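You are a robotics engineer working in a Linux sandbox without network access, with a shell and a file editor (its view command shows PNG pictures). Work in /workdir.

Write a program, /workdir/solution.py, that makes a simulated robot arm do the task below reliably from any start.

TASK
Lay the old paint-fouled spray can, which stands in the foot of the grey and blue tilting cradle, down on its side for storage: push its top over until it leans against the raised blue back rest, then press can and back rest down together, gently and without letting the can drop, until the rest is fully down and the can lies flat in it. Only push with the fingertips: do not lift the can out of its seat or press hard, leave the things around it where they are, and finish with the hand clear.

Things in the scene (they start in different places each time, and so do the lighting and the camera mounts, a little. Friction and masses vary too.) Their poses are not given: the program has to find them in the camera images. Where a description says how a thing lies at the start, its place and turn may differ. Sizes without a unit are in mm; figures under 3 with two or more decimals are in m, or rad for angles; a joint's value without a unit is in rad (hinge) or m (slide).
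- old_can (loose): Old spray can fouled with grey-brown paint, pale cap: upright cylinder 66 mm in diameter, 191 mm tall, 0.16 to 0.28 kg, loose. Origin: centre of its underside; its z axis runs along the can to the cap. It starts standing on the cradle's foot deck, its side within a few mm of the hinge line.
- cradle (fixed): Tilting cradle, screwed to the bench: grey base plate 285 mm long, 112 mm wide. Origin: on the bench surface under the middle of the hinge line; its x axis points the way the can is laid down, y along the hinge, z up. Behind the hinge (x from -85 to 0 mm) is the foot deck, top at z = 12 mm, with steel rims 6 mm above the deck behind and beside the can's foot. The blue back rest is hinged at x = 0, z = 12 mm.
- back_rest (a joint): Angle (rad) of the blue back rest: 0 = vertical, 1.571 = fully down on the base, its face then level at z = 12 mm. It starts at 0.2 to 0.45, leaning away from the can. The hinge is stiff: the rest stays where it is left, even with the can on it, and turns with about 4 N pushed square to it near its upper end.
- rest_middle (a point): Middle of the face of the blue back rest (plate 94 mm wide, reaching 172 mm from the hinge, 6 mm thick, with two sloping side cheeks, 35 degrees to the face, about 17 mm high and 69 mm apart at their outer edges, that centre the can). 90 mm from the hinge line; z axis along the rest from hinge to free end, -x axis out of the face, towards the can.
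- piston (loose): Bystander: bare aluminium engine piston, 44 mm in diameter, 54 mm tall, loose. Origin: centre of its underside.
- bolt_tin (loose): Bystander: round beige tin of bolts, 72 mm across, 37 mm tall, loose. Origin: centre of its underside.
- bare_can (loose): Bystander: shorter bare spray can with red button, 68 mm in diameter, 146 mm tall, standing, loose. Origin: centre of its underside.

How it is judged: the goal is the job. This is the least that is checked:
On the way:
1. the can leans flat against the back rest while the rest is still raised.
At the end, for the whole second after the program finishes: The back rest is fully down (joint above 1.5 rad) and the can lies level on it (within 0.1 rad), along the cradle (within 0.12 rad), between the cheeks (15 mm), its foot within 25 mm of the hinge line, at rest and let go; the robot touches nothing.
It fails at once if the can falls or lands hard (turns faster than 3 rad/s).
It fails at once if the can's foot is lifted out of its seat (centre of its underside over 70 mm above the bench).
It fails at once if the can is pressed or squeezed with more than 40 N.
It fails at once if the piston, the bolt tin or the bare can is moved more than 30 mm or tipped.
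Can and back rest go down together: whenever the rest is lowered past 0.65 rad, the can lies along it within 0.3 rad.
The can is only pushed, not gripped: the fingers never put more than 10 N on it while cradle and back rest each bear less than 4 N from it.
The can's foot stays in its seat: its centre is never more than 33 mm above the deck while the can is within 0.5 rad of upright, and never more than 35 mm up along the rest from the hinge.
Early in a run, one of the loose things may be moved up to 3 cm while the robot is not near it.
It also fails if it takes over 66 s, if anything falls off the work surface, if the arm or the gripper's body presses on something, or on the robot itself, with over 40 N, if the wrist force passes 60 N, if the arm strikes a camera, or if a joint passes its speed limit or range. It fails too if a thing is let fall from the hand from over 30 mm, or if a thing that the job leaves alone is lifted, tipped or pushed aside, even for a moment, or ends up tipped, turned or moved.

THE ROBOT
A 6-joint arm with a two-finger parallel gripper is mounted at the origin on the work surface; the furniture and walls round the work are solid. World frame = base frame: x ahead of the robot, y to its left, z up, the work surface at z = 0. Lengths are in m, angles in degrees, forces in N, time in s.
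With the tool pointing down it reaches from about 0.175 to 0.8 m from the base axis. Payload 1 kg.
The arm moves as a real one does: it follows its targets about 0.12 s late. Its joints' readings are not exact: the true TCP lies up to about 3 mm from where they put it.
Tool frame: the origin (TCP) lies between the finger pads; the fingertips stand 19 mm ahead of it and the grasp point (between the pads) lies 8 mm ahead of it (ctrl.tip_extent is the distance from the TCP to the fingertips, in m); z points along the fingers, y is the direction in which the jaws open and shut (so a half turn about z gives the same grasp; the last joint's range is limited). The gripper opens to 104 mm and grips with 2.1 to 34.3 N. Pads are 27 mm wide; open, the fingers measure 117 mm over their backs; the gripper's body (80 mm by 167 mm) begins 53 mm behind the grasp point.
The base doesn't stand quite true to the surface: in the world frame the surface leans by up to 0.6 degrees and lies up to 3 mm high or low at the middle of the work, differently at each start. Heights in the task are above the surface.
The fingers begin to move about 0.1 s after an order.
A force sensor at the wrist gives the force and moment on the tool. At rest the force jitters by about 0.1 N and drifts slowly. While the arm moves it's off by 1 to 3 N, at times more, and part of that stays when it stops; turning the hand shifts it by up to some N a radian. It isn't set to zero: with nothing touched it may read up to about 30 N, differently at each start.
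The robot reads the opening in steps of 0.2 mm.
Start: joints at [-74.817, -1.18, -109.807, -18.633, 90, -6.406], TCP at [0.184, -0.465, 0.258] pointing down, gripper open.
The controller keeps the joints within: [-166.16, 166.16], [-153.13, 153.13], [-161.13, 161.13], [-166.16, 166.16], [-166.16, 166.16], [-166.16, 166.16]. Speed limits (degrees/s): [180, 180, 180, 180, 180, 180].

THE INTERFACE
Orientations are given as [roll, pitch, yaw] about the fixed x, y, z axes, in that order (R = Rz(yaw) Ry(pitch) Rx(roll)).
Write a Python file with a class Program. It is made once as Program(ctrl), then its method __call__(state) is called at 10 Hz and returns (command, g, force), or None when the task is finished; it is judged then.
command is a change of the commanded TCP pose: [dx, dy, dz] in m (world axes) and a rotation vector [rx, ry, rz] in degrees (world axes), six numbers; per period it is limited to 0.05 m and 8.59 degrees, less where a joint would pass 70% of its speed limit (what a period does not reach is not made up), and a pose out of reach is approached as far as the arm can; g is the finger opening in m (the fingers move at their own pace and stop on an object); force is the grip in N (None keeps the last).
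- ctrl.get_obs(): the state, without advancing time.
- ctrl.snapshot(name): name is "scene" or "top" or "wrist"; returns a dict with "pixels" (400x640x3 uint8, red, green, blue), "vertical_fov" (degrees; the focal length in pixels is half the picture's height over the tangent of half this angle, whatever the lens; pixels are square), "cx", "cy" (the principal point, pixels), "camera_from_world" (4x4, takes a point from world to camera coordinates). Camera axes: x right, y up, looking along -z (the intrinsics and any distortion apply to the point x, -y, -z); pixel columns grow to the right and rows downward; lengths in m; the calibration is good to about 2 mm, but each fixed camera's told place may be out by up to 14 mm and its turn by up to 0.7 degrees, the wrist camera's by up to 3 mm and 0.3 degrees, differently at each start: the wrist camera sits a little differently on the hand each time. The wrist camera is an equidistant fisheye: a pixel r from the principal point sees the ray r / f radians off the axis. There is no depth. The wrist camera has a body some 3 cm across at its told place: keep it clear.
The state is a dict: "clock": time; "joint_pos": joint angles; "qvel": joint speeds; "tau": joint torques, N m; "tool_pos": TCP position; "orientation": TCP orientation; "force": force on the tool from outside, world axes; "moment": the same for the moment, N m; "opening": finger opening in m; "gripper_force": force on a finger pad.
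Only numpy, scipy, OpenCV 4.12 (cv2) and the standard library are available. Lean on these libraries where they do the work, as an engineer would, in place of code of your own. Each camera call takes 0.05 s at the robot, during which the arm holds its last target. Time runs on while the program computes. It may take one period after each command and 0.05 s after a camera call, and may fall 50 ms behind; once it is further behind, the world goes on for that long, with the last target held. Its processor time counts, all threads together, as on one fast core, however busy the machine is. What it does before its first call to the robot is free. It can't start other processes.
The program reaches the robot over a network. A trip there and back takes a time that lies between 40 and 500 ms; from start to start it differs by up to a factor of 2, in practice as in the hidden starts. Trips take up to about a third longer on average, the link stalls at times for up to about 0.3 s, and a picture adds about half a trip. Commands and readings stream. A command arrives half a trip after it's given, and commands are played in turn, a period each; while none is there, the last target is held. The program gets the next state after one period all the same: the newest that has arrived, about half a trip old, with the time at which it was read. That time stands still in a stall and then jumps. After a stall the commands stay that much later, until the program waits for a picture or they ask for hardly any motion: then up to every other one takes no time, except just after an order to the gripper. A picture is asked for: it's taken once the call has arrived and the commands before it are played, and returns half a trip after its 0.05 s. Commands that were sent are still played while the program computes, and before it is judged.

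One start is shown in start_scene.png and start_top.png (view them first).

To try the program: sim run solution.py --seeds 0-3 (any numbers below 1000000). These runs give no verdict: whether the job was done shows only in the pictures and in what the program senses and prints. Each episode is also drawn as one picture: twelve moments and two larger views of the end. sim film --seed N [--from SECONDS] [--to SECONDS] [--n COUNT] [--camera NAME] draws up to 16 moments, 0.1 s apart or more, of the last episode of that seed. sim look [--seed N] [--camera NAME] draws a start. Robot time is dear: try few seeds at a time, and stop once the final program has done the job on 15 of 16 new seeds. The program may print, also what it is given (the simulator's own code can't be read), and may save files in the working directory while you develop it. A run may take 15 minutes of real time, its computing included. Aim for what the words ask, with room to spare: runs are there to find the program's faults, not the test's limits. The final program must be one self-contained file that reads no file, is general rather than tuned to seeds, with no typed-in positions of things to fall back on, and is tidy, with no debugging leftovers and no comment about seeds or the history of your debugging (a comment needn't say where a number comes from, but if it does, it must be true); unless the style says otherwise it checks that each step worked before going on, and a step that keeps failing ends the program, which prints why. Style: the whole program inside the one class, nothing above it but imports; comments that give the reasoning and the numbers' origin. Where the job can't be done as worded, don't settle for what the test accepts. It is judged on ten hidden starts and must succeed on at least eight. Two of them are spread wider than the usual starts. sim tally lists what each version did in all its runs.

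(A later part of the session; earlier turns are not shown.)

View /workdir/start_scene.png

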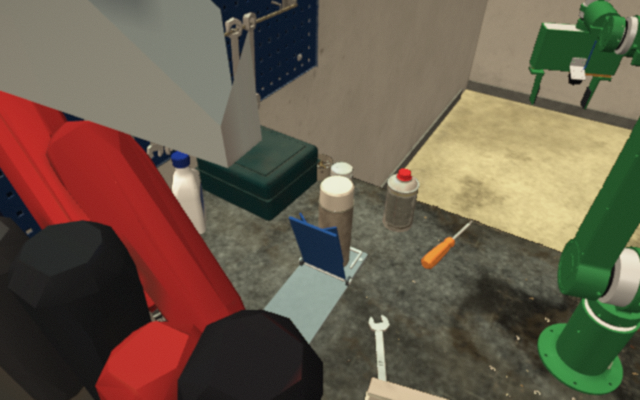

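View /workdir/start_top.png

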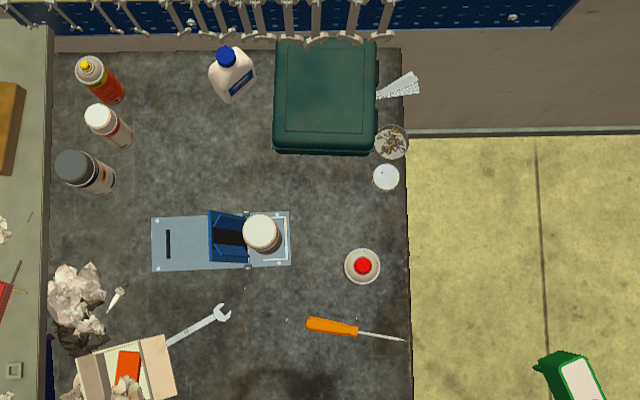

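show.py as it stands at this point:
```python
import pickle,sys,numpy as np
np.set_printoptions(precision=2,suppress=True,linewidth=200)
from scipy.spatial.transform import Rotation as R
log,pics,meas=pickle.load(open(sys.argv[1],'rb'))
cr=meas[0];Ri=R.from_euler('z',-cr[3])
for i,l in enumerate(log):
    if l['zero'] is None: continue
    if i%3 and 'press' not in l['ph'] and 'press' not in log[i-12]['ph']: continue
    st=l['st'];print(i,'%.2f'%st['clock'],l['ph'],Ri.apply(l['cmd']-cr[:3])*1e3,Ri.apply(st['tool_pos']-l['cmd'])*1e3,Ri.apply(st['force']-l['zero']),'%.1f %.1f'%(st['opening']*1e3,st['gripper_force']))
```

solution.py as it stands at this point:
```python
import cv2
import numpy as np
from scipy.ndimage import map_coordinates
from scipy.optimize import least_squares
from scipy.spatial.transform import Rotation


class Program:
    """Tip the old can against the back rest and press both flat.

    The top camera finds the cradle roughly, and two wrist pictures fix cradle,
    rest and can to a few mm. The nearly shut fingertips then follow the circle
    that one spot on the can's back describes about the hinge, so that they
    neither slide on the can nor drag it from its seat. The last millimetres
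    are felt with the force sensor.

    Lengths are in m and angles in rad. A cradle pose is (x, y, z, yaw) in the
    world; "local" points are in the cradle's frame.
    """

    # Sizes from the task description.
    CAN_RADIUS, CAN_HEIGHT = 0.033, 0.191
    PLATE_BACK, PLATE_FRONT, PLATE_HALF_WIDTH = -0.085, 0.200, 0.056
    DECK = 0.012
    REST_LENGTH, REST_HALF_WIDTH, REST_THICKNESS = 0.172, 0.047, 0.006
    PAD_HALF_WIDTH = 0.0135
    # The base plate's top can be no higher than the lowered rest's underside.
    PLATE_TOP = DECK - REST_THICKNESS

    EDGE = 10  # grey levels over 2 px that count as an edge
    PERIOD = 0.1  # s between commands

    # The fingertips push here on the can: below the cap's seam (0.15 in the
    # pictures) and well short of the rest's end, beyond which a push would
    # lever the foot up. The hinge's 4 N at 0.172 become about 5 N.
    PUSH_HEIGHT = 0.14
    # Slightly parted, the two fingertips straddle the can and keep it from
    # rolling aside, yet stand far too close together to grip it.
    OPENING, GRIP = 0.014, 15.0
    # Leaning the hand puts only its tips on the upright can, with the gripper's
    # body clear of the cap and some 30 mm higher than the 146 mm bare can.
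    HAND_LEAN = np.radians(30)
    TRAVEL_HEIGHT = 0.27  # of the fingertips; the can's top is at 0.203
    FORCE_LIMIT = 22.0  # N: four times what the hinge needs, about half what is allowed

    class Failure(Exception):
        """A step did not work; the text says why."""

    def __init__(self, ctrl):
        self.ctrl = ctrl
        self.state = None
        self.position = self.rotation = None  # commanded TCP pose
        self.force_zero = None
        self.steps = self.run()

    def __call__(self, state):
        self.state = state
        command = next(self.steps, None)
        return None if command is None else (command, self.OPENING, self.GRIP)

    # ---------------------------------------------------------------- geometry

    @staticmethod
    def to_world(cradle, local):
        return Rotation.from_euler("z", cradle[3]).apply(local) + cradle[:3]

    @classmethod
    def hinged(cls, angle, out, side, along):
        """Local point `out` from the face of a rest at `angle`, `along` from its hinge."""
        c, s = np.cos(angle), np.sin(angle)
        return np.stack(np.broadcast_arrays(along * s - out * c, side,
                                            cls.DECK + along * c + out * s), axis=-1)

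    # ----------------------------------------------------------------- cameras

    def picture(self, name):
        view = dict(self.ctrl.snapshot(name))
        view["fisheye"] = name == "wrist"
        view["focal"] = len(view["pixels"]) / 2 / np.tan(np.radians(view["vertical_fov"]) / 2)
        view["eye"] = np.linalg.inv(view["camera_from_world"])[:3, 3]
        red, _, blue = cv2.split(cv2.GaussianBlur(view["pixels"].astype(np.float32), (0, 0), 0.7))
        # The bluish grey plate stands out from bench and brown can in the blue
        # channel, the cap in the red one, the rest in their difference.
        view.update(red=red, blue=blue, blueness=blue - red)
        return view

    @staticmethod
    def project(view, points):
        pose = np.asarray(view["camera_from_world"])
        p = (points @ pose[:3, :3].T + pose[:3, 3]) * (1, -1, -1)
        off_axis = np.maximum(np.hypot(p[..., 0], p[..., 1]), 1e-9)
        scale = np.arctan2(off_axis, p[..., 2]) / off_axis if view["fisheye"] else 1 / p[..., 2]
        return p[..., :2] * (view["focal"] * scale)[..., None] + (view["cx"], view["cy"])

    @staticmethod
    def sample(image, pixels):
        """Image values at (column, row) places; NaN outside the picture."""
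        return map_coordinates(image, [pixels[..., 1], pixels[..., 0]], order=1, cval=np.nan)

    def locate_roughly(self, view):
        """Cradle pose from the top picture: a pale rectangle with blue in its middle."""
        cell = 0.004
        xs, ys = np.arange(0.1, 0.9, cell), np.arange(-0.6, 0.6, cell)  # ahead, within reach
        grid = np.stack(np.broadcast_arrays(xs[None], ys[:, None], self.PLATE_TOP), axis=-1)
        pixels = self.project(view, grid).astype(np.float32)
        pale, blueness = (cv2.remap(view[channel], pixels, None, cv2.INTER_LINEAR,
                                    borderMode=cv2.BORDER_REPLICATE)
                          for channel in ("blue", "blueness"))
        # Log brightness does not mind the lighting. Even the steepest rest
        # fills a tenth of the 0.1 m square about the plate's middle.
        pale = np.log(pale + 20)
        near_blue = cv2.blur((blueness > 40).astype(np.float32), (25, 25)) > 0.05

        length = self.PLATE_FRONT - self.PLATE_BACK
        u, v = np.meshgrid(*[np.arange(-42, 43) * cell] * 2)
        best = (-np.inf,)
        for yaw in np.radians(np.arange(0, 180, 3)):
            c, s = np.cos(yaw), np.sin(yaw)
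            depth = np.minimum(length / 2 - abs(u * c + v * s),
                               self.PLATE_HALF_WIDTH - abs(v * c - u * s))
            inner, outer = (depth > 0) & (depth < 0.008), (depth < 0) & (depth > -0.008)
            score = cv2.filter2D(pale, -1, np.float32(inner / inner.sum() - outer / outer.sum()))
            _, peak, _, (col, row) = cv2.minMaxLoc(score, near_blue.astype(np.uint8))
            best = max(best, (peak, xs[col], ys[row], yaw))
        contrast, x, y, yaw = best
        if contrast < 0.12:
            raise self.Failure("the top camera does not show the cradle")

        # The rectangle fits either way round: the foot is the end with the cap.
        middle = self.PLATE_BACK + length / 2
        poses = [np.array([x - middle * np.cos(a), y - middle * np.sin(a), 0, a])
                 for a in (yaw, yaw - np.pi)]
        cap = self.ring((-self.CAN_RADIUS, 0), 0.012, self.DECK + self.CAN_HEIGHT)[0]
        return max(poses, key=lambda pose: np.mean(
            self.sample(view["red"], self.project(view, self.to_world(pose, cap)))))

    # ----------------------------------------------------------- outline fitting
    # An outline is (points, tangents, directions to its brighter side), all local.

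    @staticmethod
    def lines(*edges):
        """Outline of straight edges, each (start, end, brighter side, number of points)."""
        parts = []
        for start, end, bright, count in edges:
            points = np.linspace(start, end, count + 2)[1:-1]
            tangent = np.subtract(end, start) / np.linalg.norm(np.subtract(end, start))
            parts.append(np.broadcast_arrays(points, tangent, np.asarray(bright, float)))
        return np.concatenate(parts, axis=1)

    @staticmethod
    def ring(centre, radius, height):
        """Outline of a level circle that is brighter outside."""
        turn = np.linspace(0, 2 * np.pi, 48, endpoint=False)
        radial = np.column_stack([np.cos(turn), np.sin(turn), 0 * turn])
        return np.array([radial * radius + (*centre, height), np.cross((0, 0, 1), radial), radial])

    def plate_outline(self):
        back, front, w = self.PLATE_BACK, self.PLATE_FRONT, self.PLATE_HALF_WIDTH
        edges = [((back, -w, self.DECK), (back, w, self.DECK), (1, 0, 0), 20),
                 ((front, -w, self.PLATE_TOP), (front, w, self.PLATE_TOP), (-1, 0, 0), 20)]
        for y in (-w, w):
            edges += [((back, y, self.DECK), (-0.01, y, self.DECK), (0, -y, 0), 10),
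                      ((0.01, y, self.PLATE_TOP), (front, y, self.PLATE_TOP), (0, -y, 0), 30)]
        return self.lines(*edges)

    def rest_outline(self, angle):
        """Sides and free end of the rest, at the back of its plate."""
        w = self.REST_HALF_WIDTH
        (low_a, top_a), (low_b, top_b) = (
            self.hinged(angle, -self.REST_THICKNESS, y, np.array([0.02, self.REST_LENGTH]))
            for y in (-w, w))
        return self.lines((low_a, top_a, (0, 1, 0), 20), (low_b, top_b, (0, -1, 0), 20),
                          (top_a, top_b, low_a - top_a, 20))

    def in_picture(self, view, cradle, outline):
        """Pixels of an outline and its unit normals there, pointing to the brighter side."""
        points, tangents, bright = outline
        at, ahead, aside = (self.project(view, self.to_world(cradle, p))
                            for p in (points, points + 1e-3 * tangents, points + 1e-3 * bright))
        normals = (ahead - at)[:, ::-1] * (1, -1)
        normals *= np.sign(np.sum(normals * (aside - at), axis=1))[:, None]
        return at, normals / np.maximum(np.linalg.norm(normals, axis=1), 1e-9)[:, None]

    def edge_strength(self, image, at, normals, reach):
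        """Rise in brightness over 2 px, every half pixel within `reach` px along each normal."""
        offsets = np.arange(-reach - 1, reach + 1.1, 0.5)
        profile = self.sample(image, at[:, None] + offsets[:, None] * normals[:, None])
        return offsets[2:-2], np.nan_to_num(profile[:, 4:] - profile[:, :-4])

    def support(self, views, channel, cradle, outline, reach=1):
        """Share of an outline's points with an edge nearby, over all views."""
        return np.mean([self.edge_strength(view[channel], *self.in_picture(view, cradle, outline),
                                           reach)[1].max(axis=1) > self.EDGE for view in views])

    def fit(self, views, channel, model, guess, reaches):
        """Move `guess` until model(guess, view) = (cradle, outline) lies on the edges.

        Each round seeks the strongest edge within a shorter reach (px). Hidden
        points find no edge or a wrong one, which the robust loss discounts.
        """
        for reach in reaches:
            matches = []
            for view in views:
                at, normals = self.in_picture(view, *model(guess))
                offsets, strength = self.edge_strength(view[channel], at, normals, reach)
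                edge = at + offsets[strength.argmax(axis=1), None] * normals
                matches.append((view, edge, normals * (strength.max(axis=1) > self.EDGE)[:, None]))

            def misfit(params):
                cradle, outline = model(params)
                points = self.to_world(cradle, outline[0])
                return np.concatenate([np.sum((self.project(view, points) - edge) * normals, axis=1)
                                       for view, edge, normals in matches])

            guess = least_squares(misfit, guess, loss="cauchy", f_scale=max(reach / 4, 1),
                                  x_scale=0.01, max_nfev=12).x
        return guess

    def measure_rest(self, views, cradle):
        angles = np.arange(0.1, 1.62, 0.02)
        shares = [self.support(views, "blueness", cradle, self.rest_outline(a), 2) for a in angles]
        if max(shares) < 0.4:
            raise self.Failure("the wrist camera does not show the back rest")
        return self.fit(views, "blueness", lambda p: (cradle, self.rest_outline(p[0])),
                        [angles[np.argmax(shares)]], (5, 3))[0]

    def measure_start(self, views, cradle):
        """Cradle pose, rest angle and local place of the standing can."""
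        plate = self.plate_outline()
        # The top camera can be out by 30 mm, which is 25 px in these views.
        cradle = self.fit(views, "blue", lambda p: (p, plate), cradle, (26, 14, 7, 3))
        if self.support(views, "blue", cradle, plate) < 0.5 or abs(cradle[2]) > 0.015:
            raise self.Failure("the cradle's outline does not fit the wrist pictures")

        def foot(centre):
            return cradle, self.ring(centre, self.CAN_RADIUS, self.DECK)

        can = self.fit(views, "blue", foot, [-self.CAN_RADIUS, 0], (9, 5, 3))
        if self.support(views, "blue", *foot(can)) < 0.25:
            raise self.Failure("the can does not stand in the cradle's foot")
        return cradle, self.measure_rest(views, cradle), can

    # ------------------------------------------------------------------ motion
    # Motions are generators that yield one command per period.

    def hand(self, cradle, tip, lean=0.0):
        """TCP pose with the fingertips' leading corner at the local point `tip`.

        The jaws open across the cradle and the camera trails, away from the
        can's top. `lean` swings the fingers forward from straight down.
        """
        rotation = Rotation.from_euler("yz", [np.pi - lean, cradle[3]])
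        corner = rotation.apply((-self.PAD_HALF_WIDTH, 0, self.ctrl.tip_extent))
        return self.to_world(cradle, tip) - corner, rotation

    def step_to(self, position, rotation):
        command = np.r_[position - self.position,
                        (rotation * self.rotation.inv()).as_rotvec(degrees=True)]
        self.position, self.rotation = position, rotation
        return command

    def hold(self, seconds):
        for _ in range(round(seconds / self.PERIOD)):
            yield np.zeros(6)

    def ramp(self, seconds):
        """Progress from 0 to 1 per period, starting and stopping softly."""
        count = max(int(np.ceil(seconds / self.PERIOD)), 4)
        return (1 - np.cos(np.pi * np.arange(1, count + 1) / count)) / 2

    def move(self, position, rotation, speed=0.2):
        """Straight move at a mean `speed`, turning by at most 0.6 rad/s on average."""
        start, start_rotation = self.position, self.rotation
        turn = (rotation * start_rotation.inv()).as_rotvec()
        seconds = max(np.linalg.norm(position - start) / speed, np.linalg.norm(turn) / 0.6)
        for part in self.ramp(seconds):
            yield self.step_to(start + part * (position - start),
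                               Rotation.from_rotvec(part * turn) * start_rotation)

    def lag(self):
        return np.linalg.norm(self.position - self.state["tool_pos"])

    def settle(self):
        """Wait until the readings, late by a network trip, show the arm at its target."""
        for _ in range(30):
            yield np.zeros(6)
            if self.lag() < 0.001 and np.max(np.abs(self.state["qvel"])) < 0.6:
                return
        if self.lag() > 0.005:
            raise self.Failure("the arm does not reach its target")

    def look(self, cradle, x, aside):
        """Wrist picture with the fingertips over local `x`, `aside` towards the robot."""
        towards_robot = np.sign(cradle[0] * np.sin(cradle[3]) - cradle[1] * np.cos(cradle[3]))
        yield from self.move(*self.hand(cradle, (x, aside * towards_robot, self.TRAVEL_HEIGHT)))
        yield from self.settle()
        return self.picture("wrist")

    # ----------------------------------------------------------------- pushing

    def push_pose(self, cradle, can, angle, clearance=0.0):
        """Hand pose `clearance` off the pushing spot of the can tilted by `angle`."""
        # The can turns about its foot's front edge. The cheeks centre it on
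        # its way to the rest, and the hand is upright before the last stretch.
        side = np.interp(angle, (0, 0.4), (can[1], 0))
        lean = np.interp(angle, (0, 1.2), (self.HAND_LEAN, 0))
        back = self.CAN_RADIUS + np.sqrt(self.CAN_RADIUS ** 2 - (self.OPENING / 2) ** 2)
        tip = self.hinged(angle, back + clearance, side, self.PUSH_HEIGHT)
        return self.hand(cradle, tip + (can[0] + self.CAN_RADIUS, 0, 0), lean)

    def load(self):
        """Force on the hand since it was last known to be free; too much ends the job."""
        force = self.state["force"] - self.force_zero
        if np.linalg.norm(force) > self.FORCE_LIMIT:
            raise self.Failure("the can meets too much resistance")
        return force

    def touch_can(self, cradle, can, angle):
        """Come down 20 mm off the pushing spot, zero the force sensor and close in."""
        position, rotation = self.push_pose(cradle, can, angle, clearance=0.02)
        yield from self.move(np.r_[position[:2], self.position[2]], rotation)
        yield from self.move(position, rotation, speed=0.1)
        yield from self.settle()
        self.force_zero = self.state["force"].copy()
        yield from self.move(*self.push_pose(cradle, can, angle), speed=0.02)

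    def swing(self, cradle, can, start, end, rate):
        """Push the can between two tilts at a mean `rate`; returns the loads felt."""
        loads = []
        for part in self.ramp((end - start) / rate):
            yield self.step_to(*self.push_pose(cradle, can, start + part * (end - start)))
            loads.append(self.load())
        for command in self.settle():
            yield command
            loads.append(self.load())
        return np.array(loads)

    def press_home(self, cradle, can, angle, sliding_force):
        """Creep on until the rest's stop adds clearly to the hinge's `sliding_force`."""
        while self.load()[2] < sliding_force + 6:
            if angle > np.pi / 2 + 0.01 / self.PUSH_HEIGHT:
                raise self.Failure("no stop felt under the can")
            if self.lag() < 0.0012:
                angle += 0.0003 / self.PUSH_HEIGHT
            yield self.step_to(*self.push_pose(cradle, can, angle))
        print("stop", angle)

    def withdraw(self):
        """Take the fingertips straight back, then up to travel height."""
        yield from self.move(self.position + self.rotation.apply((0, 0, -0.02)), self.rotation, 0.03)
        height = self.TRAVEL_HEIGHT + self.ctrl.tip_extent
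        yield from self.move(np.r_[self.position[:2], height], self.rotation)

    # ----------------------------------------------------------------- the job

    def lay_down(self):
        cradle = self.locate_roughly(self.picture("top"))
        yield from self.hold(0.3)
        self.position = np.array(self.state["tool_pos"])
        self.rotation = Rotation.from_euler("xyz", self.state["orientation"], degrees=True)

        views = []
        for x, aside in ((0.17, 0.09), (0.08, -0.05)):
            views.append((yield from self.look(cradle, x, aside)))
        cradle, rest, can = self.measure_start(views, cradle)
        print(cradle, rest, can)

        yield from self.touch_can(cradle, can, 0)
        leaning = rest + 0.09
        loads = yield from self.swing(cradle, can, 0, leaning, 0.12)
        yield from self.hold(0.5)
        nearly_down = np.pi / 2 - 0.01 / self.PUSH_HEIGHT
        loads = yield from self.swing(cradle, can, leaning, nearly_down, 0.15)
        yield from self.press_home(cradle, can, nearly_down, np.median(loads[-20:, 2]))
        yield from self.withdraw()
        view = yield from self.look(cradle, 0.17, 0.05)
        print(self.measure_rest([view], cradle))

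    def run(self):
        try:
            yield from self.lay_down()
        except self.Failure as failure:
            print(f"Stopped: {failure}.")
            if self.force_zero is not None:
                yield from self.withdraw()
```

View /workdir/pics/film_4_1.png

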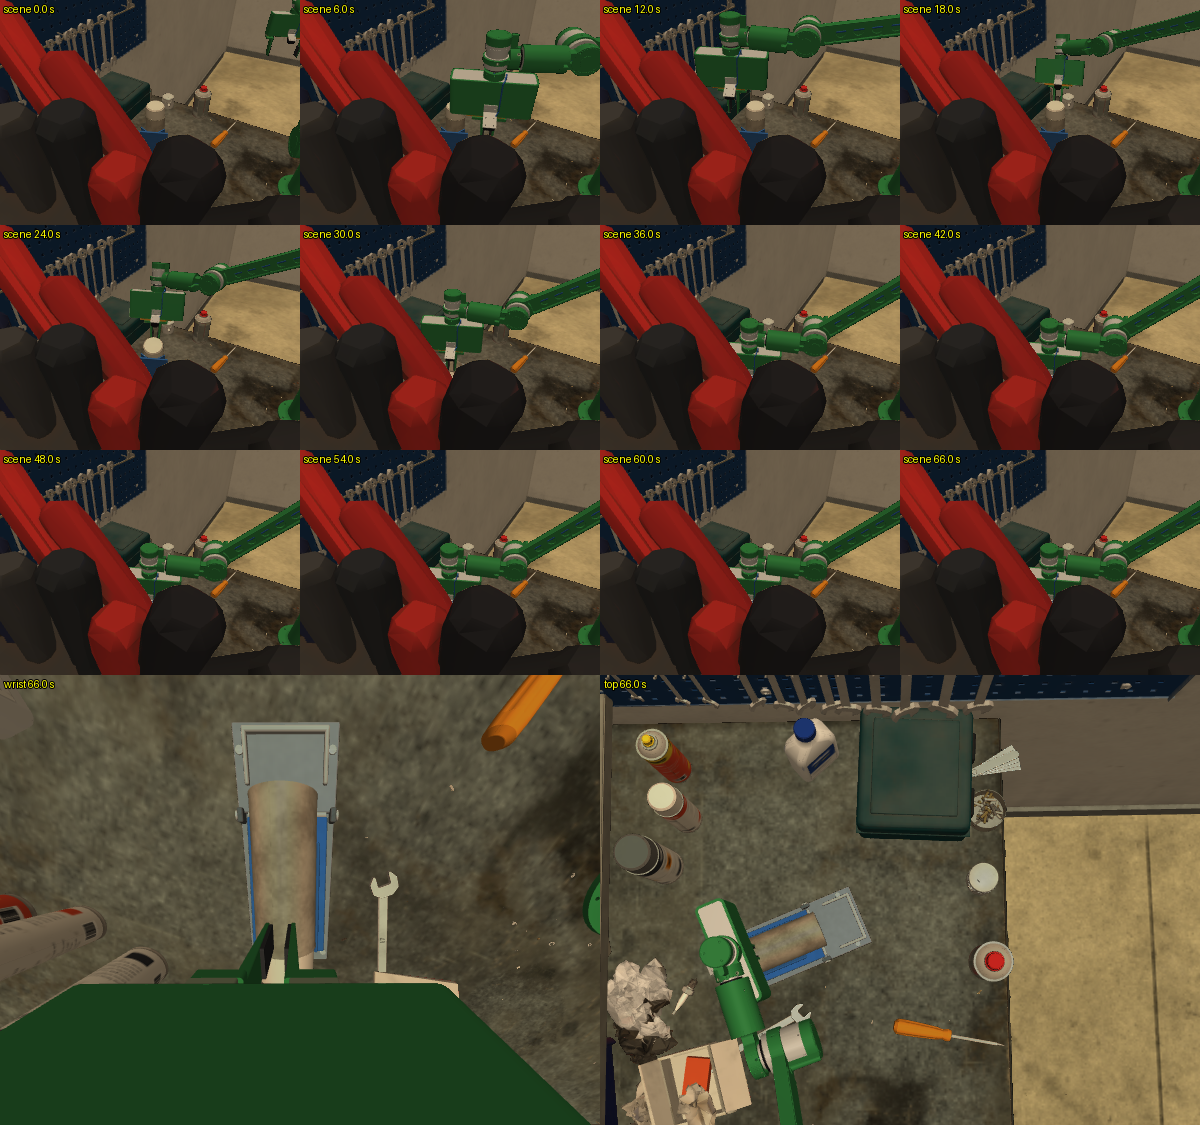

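```bash
cd /workdir; sed -i 's/        if r is None:/        if r is None or (st["clock"]>64 and not hasattr(s,"done")):\n            s.done=1/' wrap.txt; sed 's/>64/>40/; s/^        return r/        return None if hasattr(s,"done") else r/' wrap.txt | cat solution.py - > dbg.py; sim run dbg.py --seeds 1; sed -i 's/    if l\[.zero.\] is None: continue/    if l["cmd"] is None: continue\n    if l["zero"] is None: l["zero"]=log[0]["st"]["force"]/' show.py; python3 show.py $(ls -t d/r*|head -1)
```

```text
seed 1: ran (42.05 s, 0.52 s of it while the program computed)
  peaks (forces smoothed over 0.04 s; joint_speed as a share of its limit): {'wrist_N': 4.59, 'joint_speed': 0.37}
  printed:
    rough [0.4606 0.1063 0.     1.9373] fine (array([ 0.4729,  0.09  , -0.0002,  1.9475]), np.float64(0.3236012579729701), array([-0.037 , -0.0011]))
    [ 0.4729  0.09   -0.0002  1.9475] 0.3236012579729701 [-0.037  -0.0011]
    log +0.400_85368779
seed 1 drawn, picture: /workdir/pics/film_5_1.png
1 run
3 1.02 look/move [-406.42  473.18  255.14] [-1.18  0.77 -0.07] [ 0.14  0.19 -0.16] 101.7 0.0
4 1.12 look/move [-402.9   470.89  255.35] [-4.7   3.06 -0.27] [ 0.06 -0.1  -0.06] 79.4 0.0
5 1.23 look/move [-397.06  467.09  255.69] [-10.54   6.85  -0.62] [-0.03  0.14 -0.04] 51.5 0.0
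6 1.32 look/move [-388.95  461.82  256.16] [-18.62  12.06  -0.5 ] [ 0.37 -0.08  0.34] 23.6 0.0
7 1.43 look/move [-378.64  455.12  256.77] [-28.04  17.41   0.37] [ 0.01 -1.12 -0.26] 15.3 0.0
8 1.52 look/move [-366.21  447.04  257.49] [-36.84  22.53   0.27] [-0.09 -0.33  0.24] 14.1 0.0
9 1.62 look/move [-351.76  437.64  258.34] [-45.38  27.53   0.14] [ 0.85  0.12 -0.53] 13.9 0.0
10 1.73 look/move [-335.4   427.01  259.29] [-53.27  32.35  -0.24] [ 0.17  0.88 -0.12] 13.9 0.0
11 1.82 look/move [-317.28  415.22  260.35] [-60.74  37.04  -0.61] [ 0.65 -0.74  1.45] 13.9 0.0
12 1.93 look/move [-297.52  402.38  261.5 ] [-66.62  40.75  -0.87] [ 0.1  -1.74 -0.5 ] 13.9 0.0
15 2.23 look/move [-230.14  358.57  265.44] [-85.45  52.78  -1.73] [ 0.3  -3.05 -0.43] 13.9 0.0
18 2.52 look/move [-154.48  309.38  269.86] [-97.14  60.06  -2.27] [1.74 0.02 1.67] 13.9 0.0
21 2.83 look/move [-75.99 258.36 274.44] [-102.05   62.83   -2.59] [-0.25  0.28  1.07] 13.9 0.0
24 3.13 look/move [ -0.33 209.17 278.86] [-97.67  59.84  -2.5 ] [0.65 1.23 1.12] 13.9 0.0
27 3.42 look/move [ 67.05 165.36 282.8 ] [-88.4  55.4  -4. ] [ 0.42 -2.96  0.44] 13.9 0.0
30 3.73 look/move [121.29 130.1  285.97] [-73.11  46.5   -2.86] [ 0.52 -1.81 -1.6 ] 13.9 0.0
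33 4.03 look/move [158.49 105.92 288.14] [-50.21  32.67  -1.43] [ 1.86 -0.66 -0.95] 13.9 0.0
36 4.33 look/move [175.95  94.56 289.16] [-25.63  17.43   0.01] [-0.16  0.31  0.98] 13.9 0.0
39 4.63 look/settle [177.13  93.8  289.23] [-5.66  2.29  2.14] [-0.15 -1.43  0.08] 13.9 0.0
42 4.92 look/settle [177.13  93.8  289.23] [-2.39 -1.    2.61] [ 0.19 -0.02 -0.05] 13.9 0.0
45 5.22 look/settle [177.13  93.8  289.23] [-2.39 -1.14  2.68] [ 0.22 -0.21  0.25] 13.9 0.0
48 5.53 look/settle [177.13  93.8  289.23] [-2.22 -1.15  2.69] [ 0.09 -0.29  0.53] 13.9 0.0
51 5.83 look/settle [177.13  93.8  289.23] [-2.12 -1.13  2.69] [ 0.09 -0.04  0.42] 13.9 0.0
54 6.12 look/settle [177.13  93.8  289.23] [-2.1  -1.13  2.7 ] [ 0.26 -0.02  0.33] 13.9 0.0
57 6.42 look/settle [177.13  93.8  289.23] [-2.1  -1.13  2.69] [ 0.28 -0.15  0.44] 13.9 0.0
60 6.73 look/settle [177.13  93.8  289.23] [-2.09 -1.13  2.7 ] [0.26 0.24 0.39] 13.9 0.0
63 7.03 look/settle [177.13  93.8  289.23] [-2.09 -1.13  2.69] [0.4  0.18 0.38] 13.9 0.0
66 7.33 look/settle [177.13  93.8  289.23] [-2.09 -1.13  2.69] [ 0.3  -0.    0.24] 13.9 0.0
69 7.92 look/move [166.43  77.53 289.23] [ 8.6  15.14  2.7 ] [0.22 0.11 0.33] 13.9 0.0
72 8.22 look/move [123.48  12.18 289.23] [46.98 71.82  2.85] [ 1.06  0.55 -0.39] 13.9 0.0
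75 8.53 look/move [ 88.46 -41.08 289.23] [44.66 67.77  3.2 ] [ 0.94  0.91 -0.17] 13.9 0.0
78 8.82 look/settle [ 85.7  -45.28 289.23] [ 5.72 13.26  2.75] [-1.33 -0.57 -0.28] 13.9 0.0
81 9.12 look/settle [ 85.7  -45.28 289.23] [-2.95 -0.89  2.69] [0.12 0.05 0.12] 13.9 0.0
84 9.43 look/settle [ 85.7  -45.28 289.23] [-2.01 -1.1   2.76] [ 0.35  0.01 -0.14] 13.9 0.0
87 9.73 look/settle [ 85.7  -45.28 289.23] [-0.11 -1.17  2.71] [ 0.11 -0.48  0.37] 13.9 0.0
90 10.03 look/settle [ 85.7  -45.28 289.23] [-0.38 -1.15  2.67] [ 0.04  0.29 -0.18] 13.9 0.0
93 10.32 look/settle [ 85.7  -45.28 289.23] [-0.37 -1.15  2.65] [0.01 0.15 0.06] 13.9 0.0
96 10.62 look/settle [ 85.7  -45.28 289.23] [-0.37 -1.15  2.66] [-0.02  0.11 -0.05] 13.9 0.0
99 10.93 look/settle [ 85.7  -45.28 289.23] [-0.38 -1.15  2.67] [-0.13  0.26 -0.06] 13.9 0.0
102 11.23 look/settle [ 85.7  -45.28 289.23] [-0.38 -1.15  2.66] [-0.14  0.13  0.03] 13.9 0.0
105 11.53 look/settle [ 85.7  -45.28 289.23] [-0.37 -1.15  2.66] [ 0.05  0.09 -0.14] 13.9 0.0
108 12.14 touch_can/move [ 70.13 -41.77 289.23] [15.19 -4.66  2.66] [-0.07  0.19 -0.15] 13.9 0.0
111 12.45 touch_can/move [  1.57 -26.34 289.23] [ 75.   -19.25   3.14] [ 0.87 -0.87  0.59] 13.9 0.0
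114 12.73 touch_can/move [-76.62  -8.74 289.23] [ 98.36 -23.85   1.61] [-0.8   0.86  1.57] 13.9 0.0
117 13.05 touch_can/move [-110.47   -1.12  289.23] [ 46.33 -12.1    2.59] [0.47 0.54 0.87] 13.9 0.0
120 13.35 touch_can/move [-110.47   -1.12  273.19] [ 0.31 -1.18 18.62] [-0.89 -0.67 -0.6 ] 13.9 0.0
123 13.65 touch_can/move [-110.47   -1.12  233.15] [-3.01 -1.45 50.04] [-0.32 -1.01 -0.65] 13.9 0.0
126 13.95 touch_can/move [-110.47   -1.12  189.25] [-2.77 -1.21 57.75] [ 0.92  0.36 -0.36] 13.9 0.0
129 14.23 touch_can/move [-110.47   -1.12  163.56] [-2.68 -1.1  41.18] [-0.21  0.72  1.6 ] 13.9 0.0
132 14.54 touch_can/settle [-110.47   -1.12  161.7 ] [-2.43 -0.96  9.68] [ 0.59 -0.55 -0.46] 13.9 0.0
135 14.85 touch_can/settle [-110.47   -1.12  161.7 ] [-2.23 -1.24  2.98] [ 0.1  -0.16 -0.02] 13.9 0.0
138 15.15 touch_can/settle [-110.47   -1.12  161.7 ] [-2.14 -1.18  2.78] [-0.24  0.06 -0.35] 13.9 0.0
141 15.44 touch_can/settle [-110.47   -1.12  161.7 ] [-2.12 -1.16  2.72] [-0.21 -0.2  -0.02] 13.9 0.0
144 15.74 touch_can/settle [-110.47   -1.12  161.7 ] [-2.11 -1.16  2.71] [-0.01 -0.1  -0.32] 13.9 0.0
147 16.04 touch_can/settle [-110.47   -1.12  161.7 ] [-2.12 -1.16  2.71] [-0.02  0.06 -0.51] 13.9 0.0
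150 16.34 touch_can/settle [-110.47   -1.12  161.7 ] [-2.11 -1.16  2.71] [-0.19 -0.04 -0.38] 13.9 0.0
153 16.64 touch_can/settle [-110.47   -1.12  161.7 ] [-2.1  -1.16  2.7 ] [-0.18 -0.27 -0.29] 13.9 0.0
156 16.95 touch_can/settle [-110.47   -1.12  161.7 ] [-2.1  -1.17  2.7 ] [-0.13  0.32 -0.24] 13.9 0.0
159 17.24 touch_can/settle [-110.47   -1.12  161.7 ] [-2.1  -1.17  2.71] [ 0.02 -0.1  -0.39] 13.9 0.0
162 17.54 touch_can/move [-108.88   -1.12  161.7 ] [-3.69 -1.16  2.71] [-0.11  0.08 -0.11] 13.9 0.0
165 17.84 touch_can/move [-101.9    -1.12  161.7 ] [-9.98 -1.02  2.22] [ 0.26 -0.49  0.1 ] 13.9 0.0
168 18.15 touch_can/move [-93.92  -1.12 161.7 ] [-12.19  -1.07   2.01] [-0.34 -0.51 -0.24] 13.9 0.0
171 18.45 touch_can/move [-90.47  -1.12 161.7 ] [-7.53 -1.14  2.6 ] [ 0.22  0.28 -0.11] 13.9 0.0
174 18.74 swing [-89.4   -1.1  162.26] [-2.93 -1.46  2.14] [-0.51  0.05 -0.18] 13.9 0.0
177 19.04 swing [-86.22  -1.04 163.82] [-5.35 -1.42  0.93] [-0.7   0.09 -0.44] 13.9 0.0
180 19.34 swing [-81.12  -0.94 166.17] [-9.34 -0.87 -0.18] [-0.15 -0.29 -0.65] 13.9 0.0
183 19.64 swing [-74.4   -0.82 168.96] [-10.79  -1.25  -0.77] [-0.83  0.75  0.2 ] 13.9 0.2
186 19.95 swing [-66.49  -0.67 171.81] [-11.98  -1.39  -0.81] [-0.65 -0.27  0.  ] 13.9 0.2
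189 20.23 swing [-57.93  -0.52 174.39] [-13.31  -1.4   -0.73] [ 0.19 -0.63  0.07] 13.9 0.2
192 20.55 swing [-49.37  -0.36 176.48] [-12.96  -1.34  -0.07] [-0.82 -0.18  0.39] 13.9 0.2
195 20.85 swing [-41.45  -0.22 178.  ] [-12.23  -1.27   0.54] [-0.66  0.18 -0.43] 13.9 0.1
198 21.14 swing [-34.79  -0.1  178.96] [-11.    -1.27   1.27] [-0.26 -0.14 -0.96] 13.9 0.0
201 21.45 swing [-29.9   -0.02 179.49] [-8.61 -1.24  1.87] [-0.49 -0.17  0.13] 13.9 0.0
204 21.75 swing [-27.15  -0.   179.73] [-6.34 -1.12  2.34] [-0.72 -0.23 -0.2 ] 13.9 0.2
207 22.05 swing [-26.62   0.   179.77] [-4.62 -0.87  2.63] [-3.84 -0.44 -0.7 ] 13.9 1.3
210 22.34 swing [-26.62   0.   179.77] [-2.55 -1.18  2.9 ] [-3.34 -0.24  0.12] 13.9 1.5
213 22.64 swing [-26.62   0.   179.77] [-2.26 -1.2   2.85] [-3.29 -0.04  0.44] 13.9 1.5
216 22.95 swing [-26.62   0.   179.77] [-2.2  -1.19  2.81] [-3.12 -0.43  0.64] 13.9 1.5
219 23.25 swing [-26.62   0.   179.77] [-2.15 -1.2   2.81] [-3.26 -0.15  0.67] 13.9 1.6
222 23.53 swing [-26.62   0.   179.77] [-2.14 -1.19  2.8 ] [-3.17 -0.23  0.55] 13.9 1.6
225 23.84 swing [-26.62   0.   179.77] [-2.11 -1.18  2.78] [-3.28 -0.23  0.56] 13.9 1.6
228 24.14 swing [-26.62   0.   179.77] [-2.1  -1.17  2.78] [-3.   -0.45  0.4 ] 13.9 1.6
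231 24.44 swing [-26.62   0.   179.77] [-2.12 -1.16  2.78] [-3.21 -0.41  0.4 ] 13.9 1.6
234 24.74 swing [-26.62   0.   179.77] [-2.1  -1.16  2.77] [-3.28 -0.55  0.7 ] 13.9 1.6
237 25.05 hold [-26.62   0.   179.77] [-2.11 -1.17  2.78] [-3.16 -0.25  0.53] 13.9 1.6
240 25.34 hold [-26.62   0.   179.77] [-2.11 -1.17  2.78] [-3.16 -0.39  0.58] 13.9 1.6
243 25.65 swing [-26.3   -0.   179.79] [-2.42 -1.16  2.75] [-3.13 -0.47  0.58] 13.9 1.6
246 25.93 swing [-24.61  -0.   179.91] [-3.94 -1.18  2.61] [-3.02 -0.43  0.96] 13.9 1.6
249 26.23 swing [-21.51   0.   180.07] [-5.76 -1.18  2.48] [-3.65 -0.55  0.44] 13.9 1.6
252 26.55 swing [-17.04   0.   180.2 ] [-7.47 -1.17  2.56] [-3.7   0.19  0.56] 13.9 1.6
255 26.85 swing [-11.29   0.   180.18] [-9.13 -1.19  2.76] [-3.09  0.34  1.31] 13.9 1.6
258 27.14 swing [ -4.36  -0.   179.9 ] [-10.81  -1.22   3.13] [-3.49 -0.02  1.32] 13.9 1.7
261 27.45 swing [  3.62  -0.   179.2 ] [-11.98  -1.26   3.69] [-2.76 -0.2   1.06] 13.9 1.7
264 27.75 swing [ 12.46   0.   177.97] [-13.08  -1.3    4.4 ] [-2.14  0.43  2.66] 13.9 1.8
267 28.05 swing [ 21.98   0.   176.08] [-13.93  -1.26   5.11] [-2.45 -0.39  2.54] 13.9 1.7
270 28.35 swing [ 31.96   0.   173.44] [-14.5  -1.3   6.1] [-2.66 -0.42  3.28] 13.9 1.8
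273 28.64 swing [ 42.15  -0.   170.03] [-15.03  -1.34   7.22] [-2.66  0.73  4.08] 13.9 1.9
276 28.94 swing [ 52.32  -0.   165.84] [-15.05  -1.31   8.25] [-0.93  0.29  4.99] 13.9 1.9
279 29.25 swing [ 62.24   0.   160.94] [-14.56  -1.2    9.47] [-0.07  0.63  3.71] 13.9 1.8
282 29.53 swing [ 71.69  -0.   155.42] [-14.51  -1.17  10.01] [-0.74 -0.4   3.76] 13.9 1.8
285 29.84 swing [ 80.51   0.   149.45] [-14.    -0.74   9.84] [-1.1  -0.55  3.1 ] 13.9 1.4
288 30.14 swing [ 88.53  -0.   143.19] [-12.88  -0.82  10.34] [-0.6  -0.07  2.29] 13.9 1.3
291 30.45 swing [ 95.22  -0.   136.57] [-10.99  -0.89  10.73] [-0.86 -0.4   2.03] 13.9 1.2
294 30.74 swing [100.95   0.   130.1 ] [-9.76 -0.97 10.94] [-0.47  0.91  1.72] 13.9 1.1
297 31.04 swing [105.76  -0.   124.04] [-8.56 -1.04 10.55] [-0.76  0.86  1.61] 13.9 1.0
300 31.35 swing [109.67  -0.   118.62] [-7.22 -1.05  9.64] [-0.69  0.71  2.23] 13.9 1.0
303 31.64 swing [112.73   0.   113.99] [-6.26 -1.05  8.79] [-0.7   0.58  1.52] 13.9 0.9
306 31.94 swing [114.99   0.   110.34] [-5.15 -1.11  7.65] [0.13 0.81 1.43] 13.9 0.9
309 32.24 swing [116.5   -0.   107.76] [-4.12 -1.14  6.3 ] [-0.65  1.28  2.01] 13.9 0.9
312 32.53 swing [117.3   -0.   106.35] [-3.18 -1.14  4.87] [-0.09  1.14  1.73] 13.9 0.9
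315 32.85 swing [117.45  -0.   106.07] [-2.22 -1.11  3.26] [-0.19  0.88  2.01] 13.9 0.9
318 33.14 swing [117.45  -0.   106.07] [-1.9  -1.12  2.71] [-0.16  1.18  1.85] 13.9 0.9
321 33.44 swing [117.45  -0.   106.07] [-1.9  -1.13  2.7 ] [-0.08  0.91  1.78] 13.9 0.9
324 33.75 swing [117.45  -0.   106.07] [-1.88 -1.12  2.7 ] [-0.06  1.13  1.73] 13.9 0.9
327 34.05 swing [117.45  -0.   106.07] [-1.89 -1.13  2.71] [-0.34  1.12  1.91] 13.9 0.9
330 34.34 swing [117.45  -0.   106.07] [-1.89 -1.13  2.7 ] [-0.13  1.24  1.93] 13.9 0.9
333 34.64 swing [117.45  -0.   106.07] [-1.88 -1.12  2.69] [-0.22  0.94  1.92] 13.9 0.9
336 34.94 swing [117.45  -0.   106.07] [-1.89 -1.13  2.71] [-0.25  1.15  1.92] 13.9 0.9
339 35.25 swing [117.45  -0.   106.07] [-1.89 -1.12  2.69] [-0.16  1.21  2.09] 13.9 0.9
342 35.54 swing [117.45  -0.   106.07] [-1.89 -1.13  2.71] [-0.24  1.18  1.89] 13.9 0.9
345 35.84 press_home [117.45  -0.   106.07] [-1.89 -1.13  2.7 ] [-0.14  1.09  1.82] 13.9 0.9
346 35.95 press_home [117.45  -0.   106.07] [-1.89 -1.13  2.7 ] [-0.2   1.26  1.97] 13.9 0.9
347 36.04 press_home [117.45  -0.   106.07] [-1.89 -1.12  2.69] [-0.03  1.22  1.94] 13.9 0.9
348 36.13 press_home [117.45  -0.   106.07] [-1.89 -1.13  2.69] [-0.07  1.09  2.16] 13.9 0.9
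349 36.24 press_home [117.45  -0.   106.07] [-1.89 -1.12  2.7 ] [-0.17  1.19  2.06] 13.9 0.9
350 36.34 press_home [117.45  -0.   106.07] [-1.89 -1.12  2.7 ] [-0.11  1.1   2.01] 13.9 0.9
351 36.45 press_home [117.45  -0.   106.07] [-1.89 -1.12  2.69] [-0.15  1.25  2.09] 13.9 0.9
352 36.54 press_home [117.45  -0.   106.07] [-1.88 -1.12  2.7 ] [-0.01  1.29  2.25] 13.9 0.9
353 36.65 press_home [117.45  -0.   106.07] [-1.89 -1.12  2.69] [-0.08  1.02  1.91] 13.9 0.9
354 36.75 press_home [117.45  -0.   106.07] [-1.89 -1.12  2.69] [-0.27  1.14  2.12] 13.9 0.9
355 36.85 press_home [117.45  -0.   106.07] [-1.89 -1.12  2.69] [-0.17  0.94  2.11] 13.9 0.9
356 36.94 press_home [117.45  -0.   106.07] [-1.89 -1.12  2.69] [0.03 1.33 2.12] 13.9 0.9
357 37.05 press_home [117.45  -0.   106.07] [-1.89 -1.13  2.7 ] [-0.24  1.09  2.1 ] 13.9 0.9
358 37.14 press_home [117.45  -0.   106.07] [-1.89 -1.13  2.7 ] [-0.21  1.06  2.13] 13.9 0.9
359 37.24 press_home [117.45  -0.   106.07] [-1.89 -1.12  2.69] [-0.21  1.03  2.08] 13.9 0.9
360 37.34 press_home [117.45  -0.   106.07] [-1.89 -1.12  2.7 ] [-0.02  1.02  1.98] 13.9 0.9
361 37.45 press_home [117.45  -0.   106.07] [-1.88 -1.12  2.69] [-0.24  1.23  1.97] 13.9 0.9
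362 37.54 press_home [117.45  -0.   106.07] [-1.89 -1.12  2.7 ] [-0.22  1.19  1.88] 13.9 0.9
363 37.63 press_home [117.45  -0.   106.07] [-1.89 -1.13  2.7 ] [-0.25  1.09  1.99] 13.9 0.9
364 37.74 press_home [117.45  -0.   106.07] [-1.89 -1.13  2.7 ] [-0.35  1.18  2.02] 13.9 0.9
365 37.84 press_home [117.45  -0.   106.07] [-1.9  -1.13  2.7 ] [-0.24  1.02  2.01] 13.9 0.9
366 37.94 press_home [117.45  -0.   106.07] [-1.88 -1.12  2.7 ] [-0.17  1.16  2.03] 13.9 0.9
367 38.05 press_home [117.45  -0.   106.07] [-1.89 -1.12  2.7 ] [-0.21  0.82  2.14] 13.9 0.9
368 38.14 press_home [117.45  -0.   106.07] [-1.89 -1.13  2.7 ] [-0.27  1.2   2.1 ] 13.9 0.9
369 38.25 press_home [117.45  -0.   106.07] [-1.89 -1.12  2.69] [-0.35  1.05  2.13] 13.9 0.9
370 38.35 press_home [117.45  -0.   106.07] [-1.88 -1.12  2.69] [-0.25  1.05  1.96] 13.9 0.9
371 38.44 press_home [117.45  -0.   106.07] [-1.88 -1.12  2.69] [-0.13  1.14  1.93] 13.9 0.9
372 38.55 press_home [117.45  -0.   106.07] [-1.89 -1.13  2.7 ] [-0.15  1.17  1.93] 13.9 0.9
373 38.65 press_home [117.45  -0.   106.07] [-1.89 -1.12  2.69] [-0.2   1.07  1.99] 13.9 0.9
374 38.75 press_home [117.45  -0.   106.07] [-1.89 -1.13  2.7 ] [-0.36  0.92  1.93] 13.9 0.9
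375 38.84 press_home [117.45  -0.   106.07] [-1.89 -1.12  2.69] [-0.3   1.18  2.01] 13.9 0.9
376 38.94 press_home [117.45  -0.   106.07] [-1.89 -1.12  2.69] [-0.07  1.22  2.17] 13.9 0.9
377 39.04 press_home [117.45  -0.   106.07] [-1.89 -1.12  2.7 ] [-0.21  0.76  2.12] 13.9 0.9
378 39.15 press_home [117.45  -0.   106.07] [-1.89 -1.12  2.69] [-0.22  1.01  2.02] 13.9 0.9
379 39.25 press_home [117.45  -0.   106.07] [-1.89 -1.12  2.69] [-0.27  0.89  1.91] 13.9 0.9
380 39.34 press_home [117.45  -0.   106.07] [-1.89 -1.13  2.71] [-0.22  0.92  1.92] 13.9 0.9
381 39.45 press_home [117.45  -0.   106.07] [-1.89 -1.12  2.69] [-0.09  1.16  2.02] 13.9 0.9
382 39.54 press_home [117.45  -0.   106.07] [-1.89 -1.13  2.7 ] [-0.23  1.02  1.97] 13.9 0.9
383 39.65 press_home [117.45  -0.   106.07] [-1.89 -1.13  2.7 ] [-0.32  0.97  1.97] 13.9 0.9
384 39.74 press_home [117.45  -0.   106.07] [-1.89 -1.13  2.7 ] [-0.21  1.18  1.98] 13.9 0.9
385 39.84 press_home [117.45  -0.   106.07] [-1.89 -1.13  2.7 ] [-0.09  0.91  2.02] 13.9 0.9
386 39.85 press_home [117.45  -0.   106.07] [-1.88 -1.12  2.7 ] [-0.2   0.92  1.86] 13.9 0.9
387 40.04 press_home [117.45  -0.   106.07] [-1.89 -1.12  2.69] [-0.34  1.09  1.89] 13.9 0.9
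```

```bash
cd /workdir; python3 - <<'E'
s=open('solution.py').read()
a=s.index("    def lag(self):"); b=s.index("    def look(")
s=s[:a]+'''    def settle(self):
        """Wait until the readings, late by a network trip, show the arm at rest near its target."""
        anchor = self.state
        for _ in range(40):
            yield np.zeros(6)
            if np.linalg.norm(self.state["tool_pos"] - anchor["tool_pos"]) > 0.0004:
                anchor = self.state
            elif (self.state["clock"] - anchor["clock"] > 0.25
                  and np.linalg.norm(self.state["tool_pos"] - self.position) < 0.008):
                return
        raise self.Failure("the arm does not reach its target")

    def adopt_readings(self):
        """Commands are relative, and their sum can end some mm off the pose that is read."""
        self.position = np.array(self.state["tool_pos"])
        self.rotation = Rotation.from_euler("xyz", self.state["orientation"], degrees=True)

'''+s[b:]
s=s.replace('''        yield from self.settle()
        return self.picture''','''        yield from self.settle()
        self.adopt_readings()
        return self.picture''')
s=s.replace('''        yield from self.settle()
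        self.force_zero''','''        yield from self.settle()
        self.adopt_readings()
        self.force_zero''')
s=s.replace('''        yield from self.hold(0.3)
        self.position = np.array(self.state["tool_pos"])
        self.rotation = Rotation.from_euler("xyz", self.state["orientation"], degrees=True)
''','''        self.adopt_readings()
''')
s=s.replace('''        while self.load()[2]''','''        offset = self.state["tool_pos"][2] - self.position[2]
        while self.load()[2]''').replace("if self.lag() < 0.0012:",'if self.state["tool_pos"][2] - self.position[2] - offset < 0.0012:').replace("rest + 0.09","rest + 0.12")
open('solution.py','w').write(s)
E
cat solution.py wrap.txt > dbg.py; sim run dbg.py --seeds 1; sed -i 's/^    st=l/    if "look" in l["ph"] or (i%6 and "press" not in l["ph"] and "press" not in log[i-12]["ph"]): continue\n    st=l/' show.py;  python3 show.py $(ls -t d/r*|head -1)
```

```text
seed 1: ran (32.75 s, 0.26 s of it while the program computed)
  peaks (forces smoothed over 0.04 s; joint_speed as a share of its limit): {'wrist_N': 9.35, 'joint_speed': 0.37}
  printed:
    rough [0.4606 0.1063 0.     1.9373] fine (array([ 0.4731,  0.09  , -0.0004,  1.9488]), np.float64(0.3235208209187578), array([-0.037, -0.001]))
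    [ 0.4731  0.09   -0.0004  1.9488] 0.3235208209187578 [-0.037 -0.001]
    stop 1.5722248982234708
    1.5153813138198486
    log +0.400_85368779
seed 1 drawn, picture: /workdir/pics/film_6_1.png
1 run
66 7.67 touch_can/move [ 53.45 -37.58 289.38] [34.18 -7.64  0.01] [-0.03 -0.05  0.04] 13.9 0.0
72 8.28 touch_can/move [-94.71  -4.47 289.38] [ 91.31 -21.02  -0.24] [1.97 0.81 1.14] 13.9 0.0
78 8.88 touch_can/move [-110.43   -0.96  261.8 ] [-2.09  0.47 27.06] [-0.39  0.15 -0.02] 13.9 0.0
84 9.47 touch_can/move [-110.43   -0.96  177.76] [-2.4  -0.05 54.23] [ 0.11  0.47 -0.69] 13.9 0.0
90 10.07 touch_can/settle [-110.43   -0.96  161.7 ] [-1.9   0.18  2.5 ] [-0.37 -0.75 -0.29] 13.9 0.0
96 10.68 touch_can/move [-108.45   -1.02  161.84] [-3.72  0.02 -0.07] [-0.    0.17 -0.19] 13.9 0.0
102 11.28 touch_can/move [-92.16  -0.96 161.72] [-10.27   0.05  -0.45] [ 0.45  0.15 -0.32] 13.9 0.0
108 11.88 swing [-88.59  -0.93 162.64] [-0.56 -0.51 -1.02] [-0.48  0.53 -0.2 ] 13.9 0.2
114 12.47 swing [-79.39  -0.78 166.9 ] [-7.2   0.06 -3.25] [0.09 0.3  0.3 ] 13.9 0.2
120 13.07 swing [-64.25  -0.54 172.52] [-10.25  -0.12  -3.76] [ 0.46  0.14 -0.01] 13.9 0.2
126 13.68 swing [-46.8   -0.27 177.01] [-11.01  -0.09  -2.81] [-0.57 -0.06 -0.35] 13.9 0.1
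132 14.28 swing [-31.65  -0.04 179.32] [-9.25 -0.03 -1.5 ] [0.21 0.63 0.37] 13.9 0.0
138 14.88 swing [-22.92   0.   180.  ] [-5.55  0.23 -0.43] [-3.   -0.08 -0.08] 13.9 1.3
144 15.48 swing [-21.78  -0.   180.05] [-0.1   0.05 -0.12] [-3.16  0.17 -0.36] 13.9 1.3
150 16.07 hold [-21.78  -0.   180.05] [ 0.04  0.07 -0.14] [-2.96  0.18 -0.6 ] 13.9 1.3
156 16.68 swing [-20.45  -0.   180.11] [-1.27  0.07 -0.2 ] [-3.02  0.43 -0.63] 13.9 1.3
162 17.27 swing [-13.62   0.   180.21] [-4.98  0.07 -0.19] [-2.87  0.45 -0.02] 13.9 1.3
168 17.88 swing [ -1.46   0.   179.69] [-8.19  0.    0.4 ] [-2.76 -0.54  0.78] 13.9 1.3
174 18.48 swing [ 15.02   0.   177.53] [-10.75  -0.03   1.64] [-2.28  0.82  1.47] 13.9 1.4
180 19.07 swing [ 34.31   0.   172.74] [-12.53  -0.06   3.43] [-2.45  1.02  1.62] 13.9 1.5
186 19.68 swing [ 54.51  -0.   164.85] [-12.65   0.06   5.46] [-1.44  2.07  2.45] 13.9 1.4
192 20.27 swing [ 73.71  -0.   154.16] [-11.99   0.03   7.2 ] [-0.14  0.36  2.46] 13.9 1.3
198 20.88 swing [ 90.24  -0.   141.69] [-10.18   0.1    8.02] [-0.98  2.03  1.93] 13.9 1.3
204 21.48 swing [102.29  -0.   128.53] [-7.3   0.15  8.2 ] [0.24 0.74 2.26] 13.9 1.2
210 22.07 swing [110.64  -0.   117.26] [-4.86  0.2   6.75] [0.01 0.36 2.19] 13.9 1.1
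216 22.68 swing [115.57   0.   109.44] [-2.73  0.19  4.38] [-0.02  1.05  2.16] 13.9 1.0
222 23.27 swing [117.46  -0.   106.14] [-0.82  0.13  1.43] [0.28 1.31 1.87] 13.9 0.9
228 23.88 swing [117.5   -0.   106.07] [ 0.09  0.1  -0.17] [0.26 1.06 1.7 ] 13.9 0.9
229 23.98 press_home [117.66  -0.   105.78] [-0.07  0.09  0.12] [-0.01  1.07  1.56] 13.9 0.9
230 24.07 press_home [117.82  -0.   105.49] [-0.22  0.09  0.42] [0.23 1.22 1.64] 13.9 0.9
231 24.18 press_home [117.98  -0.   105.2 ] [-0.39  0.09  0.71] [0.21 1.17 1.64] 13.9 0.9
232 24.27 press_home [118.14  -0.   104.91] [-0.52  0.06  0.94] [0.13 1.19 2.11] 13.9 0.9
233 24.38 press_home [118.3   -0.   104.62] [-0.51  0.08  0.94] [0.36 1.32 1.37] 13.9 0.9
234 24.48 press_home [118.45  -0.   104.33] [-0.54  0.07  0.98] [0.12 1.33 1.44] 13.9 0.9
235 24.58 press_home [118.61   0.   104.04] [-0.51  0.08  0.95] [0.32 1.05 1.41] 13.9 0.9
236 24.68 press_home [118.77   0.   103.75] [-0.53  0.07  1.  ] [0.37 1.07 1.4 ] 13.9 0.9
237 24.78 press_home [118.92  -0.   103.46] [-0.51  0.07  0.96] [0.6  1.   1.39] 13.9 0.9
238 24.88 press_home [119.08  -0.   103.16] [-0.52  0.06  0.99] [0.14 1.33 1.75] 13.9 0.9
239 24.98 press_home [119.23  -0.   102.87] [-0.52  0.06  0.99] [0.01 1.15 1.24] 13.9 0.9
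240 25.08 press_home [119.39  -0.   102.58] [-0.4   0.05  0.99] [0.38 0.68 2.36] 13.9 1.1
241 25.18 press_home [119.54   0.   102.29] [-0.16  0.1   0.99] [-0.12  0.49  1.83] 13.9 0.7
242 25.27 press_home [119.69   0.   101.99] [-0.21  0.08  1.  ] [0.31 0.97 2.13] 13.9 0.9
243 25.38 press_home [119.84  -0.   101.7 ] [-0.19  0.1   0.96] [0.46 1.18 1.72] 13.9 0.9
244 25.48 press_home [119.99  -0.   101.4 ] [-0.19  0.1   0.98] [0.37 0.96 1.77] 13.9 0.9
245 25.57 press_home [120.14   0.   101.11] [-0.18  0.1   0.99] [0.3  1.18 1.69] 13.9 0.9
246 25.68 press_home [120.29  -0.   100.81] [-0.18  0.11  0.98] [0.07 1.   1.42] 13.9 0.9
247 25.78 press_home [120.44   0.   100.52] [-0.17  0.1   0.96] [0.41 1.06 1.77] 13.9 0.9
248 25.88 press_home [120.59  -0.   100.22] [-0.2   0.09  0.99] [0.67 0.74 1.81] 13.9 0.9
249 25.98 press_home [120.74  -0.    99.93] [-0.19  0.1   0.98] [0.54 1.   1.4 ] 13.9 0.9
250 26.07 press_home [120.89  -0.    99.63] [-0.22  0.09  1.  ] [0.01 1.01 1.76] 13.9 0.9
251 26.18 press_home [121.03  -0.    99.33] [-0.19  0.1   0.97] [0.37 1.38 1.44] 13.9 0.9
252 26.28 press_home [121.18   0.    99.04] [-0.18  0.09  0.94] [0.25 1.33 1.51] 13.9 0.9
253 26.38 press_home [121.33  -0.    98.74] [-0.19  0.09  0.98] [0.51 1.36 1.4 ] 13.9 1.0
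254 26.48 press_home [121.47  -0.    98.44] [-0.21  0.07  1.01] [0.83 1.39 1.59] 13.9 1.0
255 26.58 press_home [121.61  -0.    98.14] [-0.21  0.06  1.  ] [0.66 1.42 1.69] 13.9 1.0
256 26.67 press_home [121.76   0.    97.84] [-0.23  0.06  1.05] [0.68 1.61 2.1 ] 13.9 1.1
257 26.77 press_home [121.9   -0.    97.55] [-0.27  0.01  1.08] [0.68 1.67 2.19] 13.9 1.1
258 26.88 press_home [122.04  -0.    97.25] [-0.3 -0.   1.1] [1.04 1.66 2.37] 13.9 1.1
259 26.98 press_home [122.19  -0.    96.95] [-0.32 -0.01  1.07] [1.13 1.45 2.12] 13.9 1.1
260 27.07 press_home [122.33   0.    96.65] [-0.33 -0.03  1.13] [1.3  1.15 2.04] 13.9 1.1
261 27.18 press_home [122.47  -0.    96.35] [-0.34 -0.04  1.14] [1.   1.28 2.17] 13.9 1.1
262 27.27 press_home [122.61  -0.    96.05] [-0.35 -0.05  1.14] [1.16 0.97 2.02] 13.9 1.2
263 27.38 press_home [122.61  -0.    96.05] [-0.3  -0.14  1.04] [1.26 2.81 4.53] 14.1 2.5
264 27.48 press_home [122.61  -0.    96.05] [-0.28 -0.31  1.07] [1.12 3.83 6.11] 14.1 3.4
265 27.57 press_home [122.61  -0.    96.05] [-0.25 -0.53  1.13] [0.98 4.34 7.58] 14.1 4.2
266 27.68 withdraw/move [122.61  -0.    97.04] [-0.23 -0.69  0.21] [0.78 4.95 8.46] 14.1 4.5
267 27.77 withdraw/move [122.61  -0.    99.81] [-0.24 -0.71 -2.56] [0.87 4.83 8.35] 14.1 4.5
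268 27.88 withdraw/move [122.61  -0.   103.82] [-0.24 -0.71 -6.56] [0.91 4.85 8.11] 14.1 4.5
269 27.98 withdraw/move [122.61  -0.   108.27] [ -0.24  -0.71 -11.01] [0.71 4.58 8.36] 14.1 4.5
270 28.07 withdraw/move [122.61  -0.   112.28] [ -0.25   0.05 -15.18] [ 0.35 -0.4   1.6 ] 14.1 0.6
271 28.18 withdraw/move [122.61  -0.   115.06] [ -0.95   1.64 -17.2 ] [ 0.23  0.35 -0.24] 13.9 0.0
272 28.27 withdraw/move [122.61  -0.   116.05] [ -0.86   1.74 -14.69] [-0.22  0.73  0.01] 13.9 0.0
273 28.38 withdraw/move [122.61  -0.   121.28] [ -0.42   0.98 -14.29] [-0.26  0.55 -0.1 ] 13.9 0.0
274 28.48 withdraw/move [122.61  -0.   136.32] [ -0.27   0.48 -24.62] [ 0.23 -0.09  0.39] 13.9 0.0
275 28.58 withdraw/move [122.61  -0.   159.38] [ -0.19   0.24 -44.95] [-0.13  0.14  0.12] 13.9 0.0
276 28.68 withdraw/move [122.61  -0.   187.66] [ -0.12   0.5  -70.98] [ 0.1   0.56 -0.37] 13.9 0.0
277 28.78 withdraw/move [122.61  -0.   217.76] [ -0.12   0.72 -92.98] [ 0.32 -1.2   1.06] 13.9 0.0
294 30.48  [156.63  50.06 288.87] [0. 0. 0.] [ 0.75 -0.24  0.17] 13.9 0.0
```

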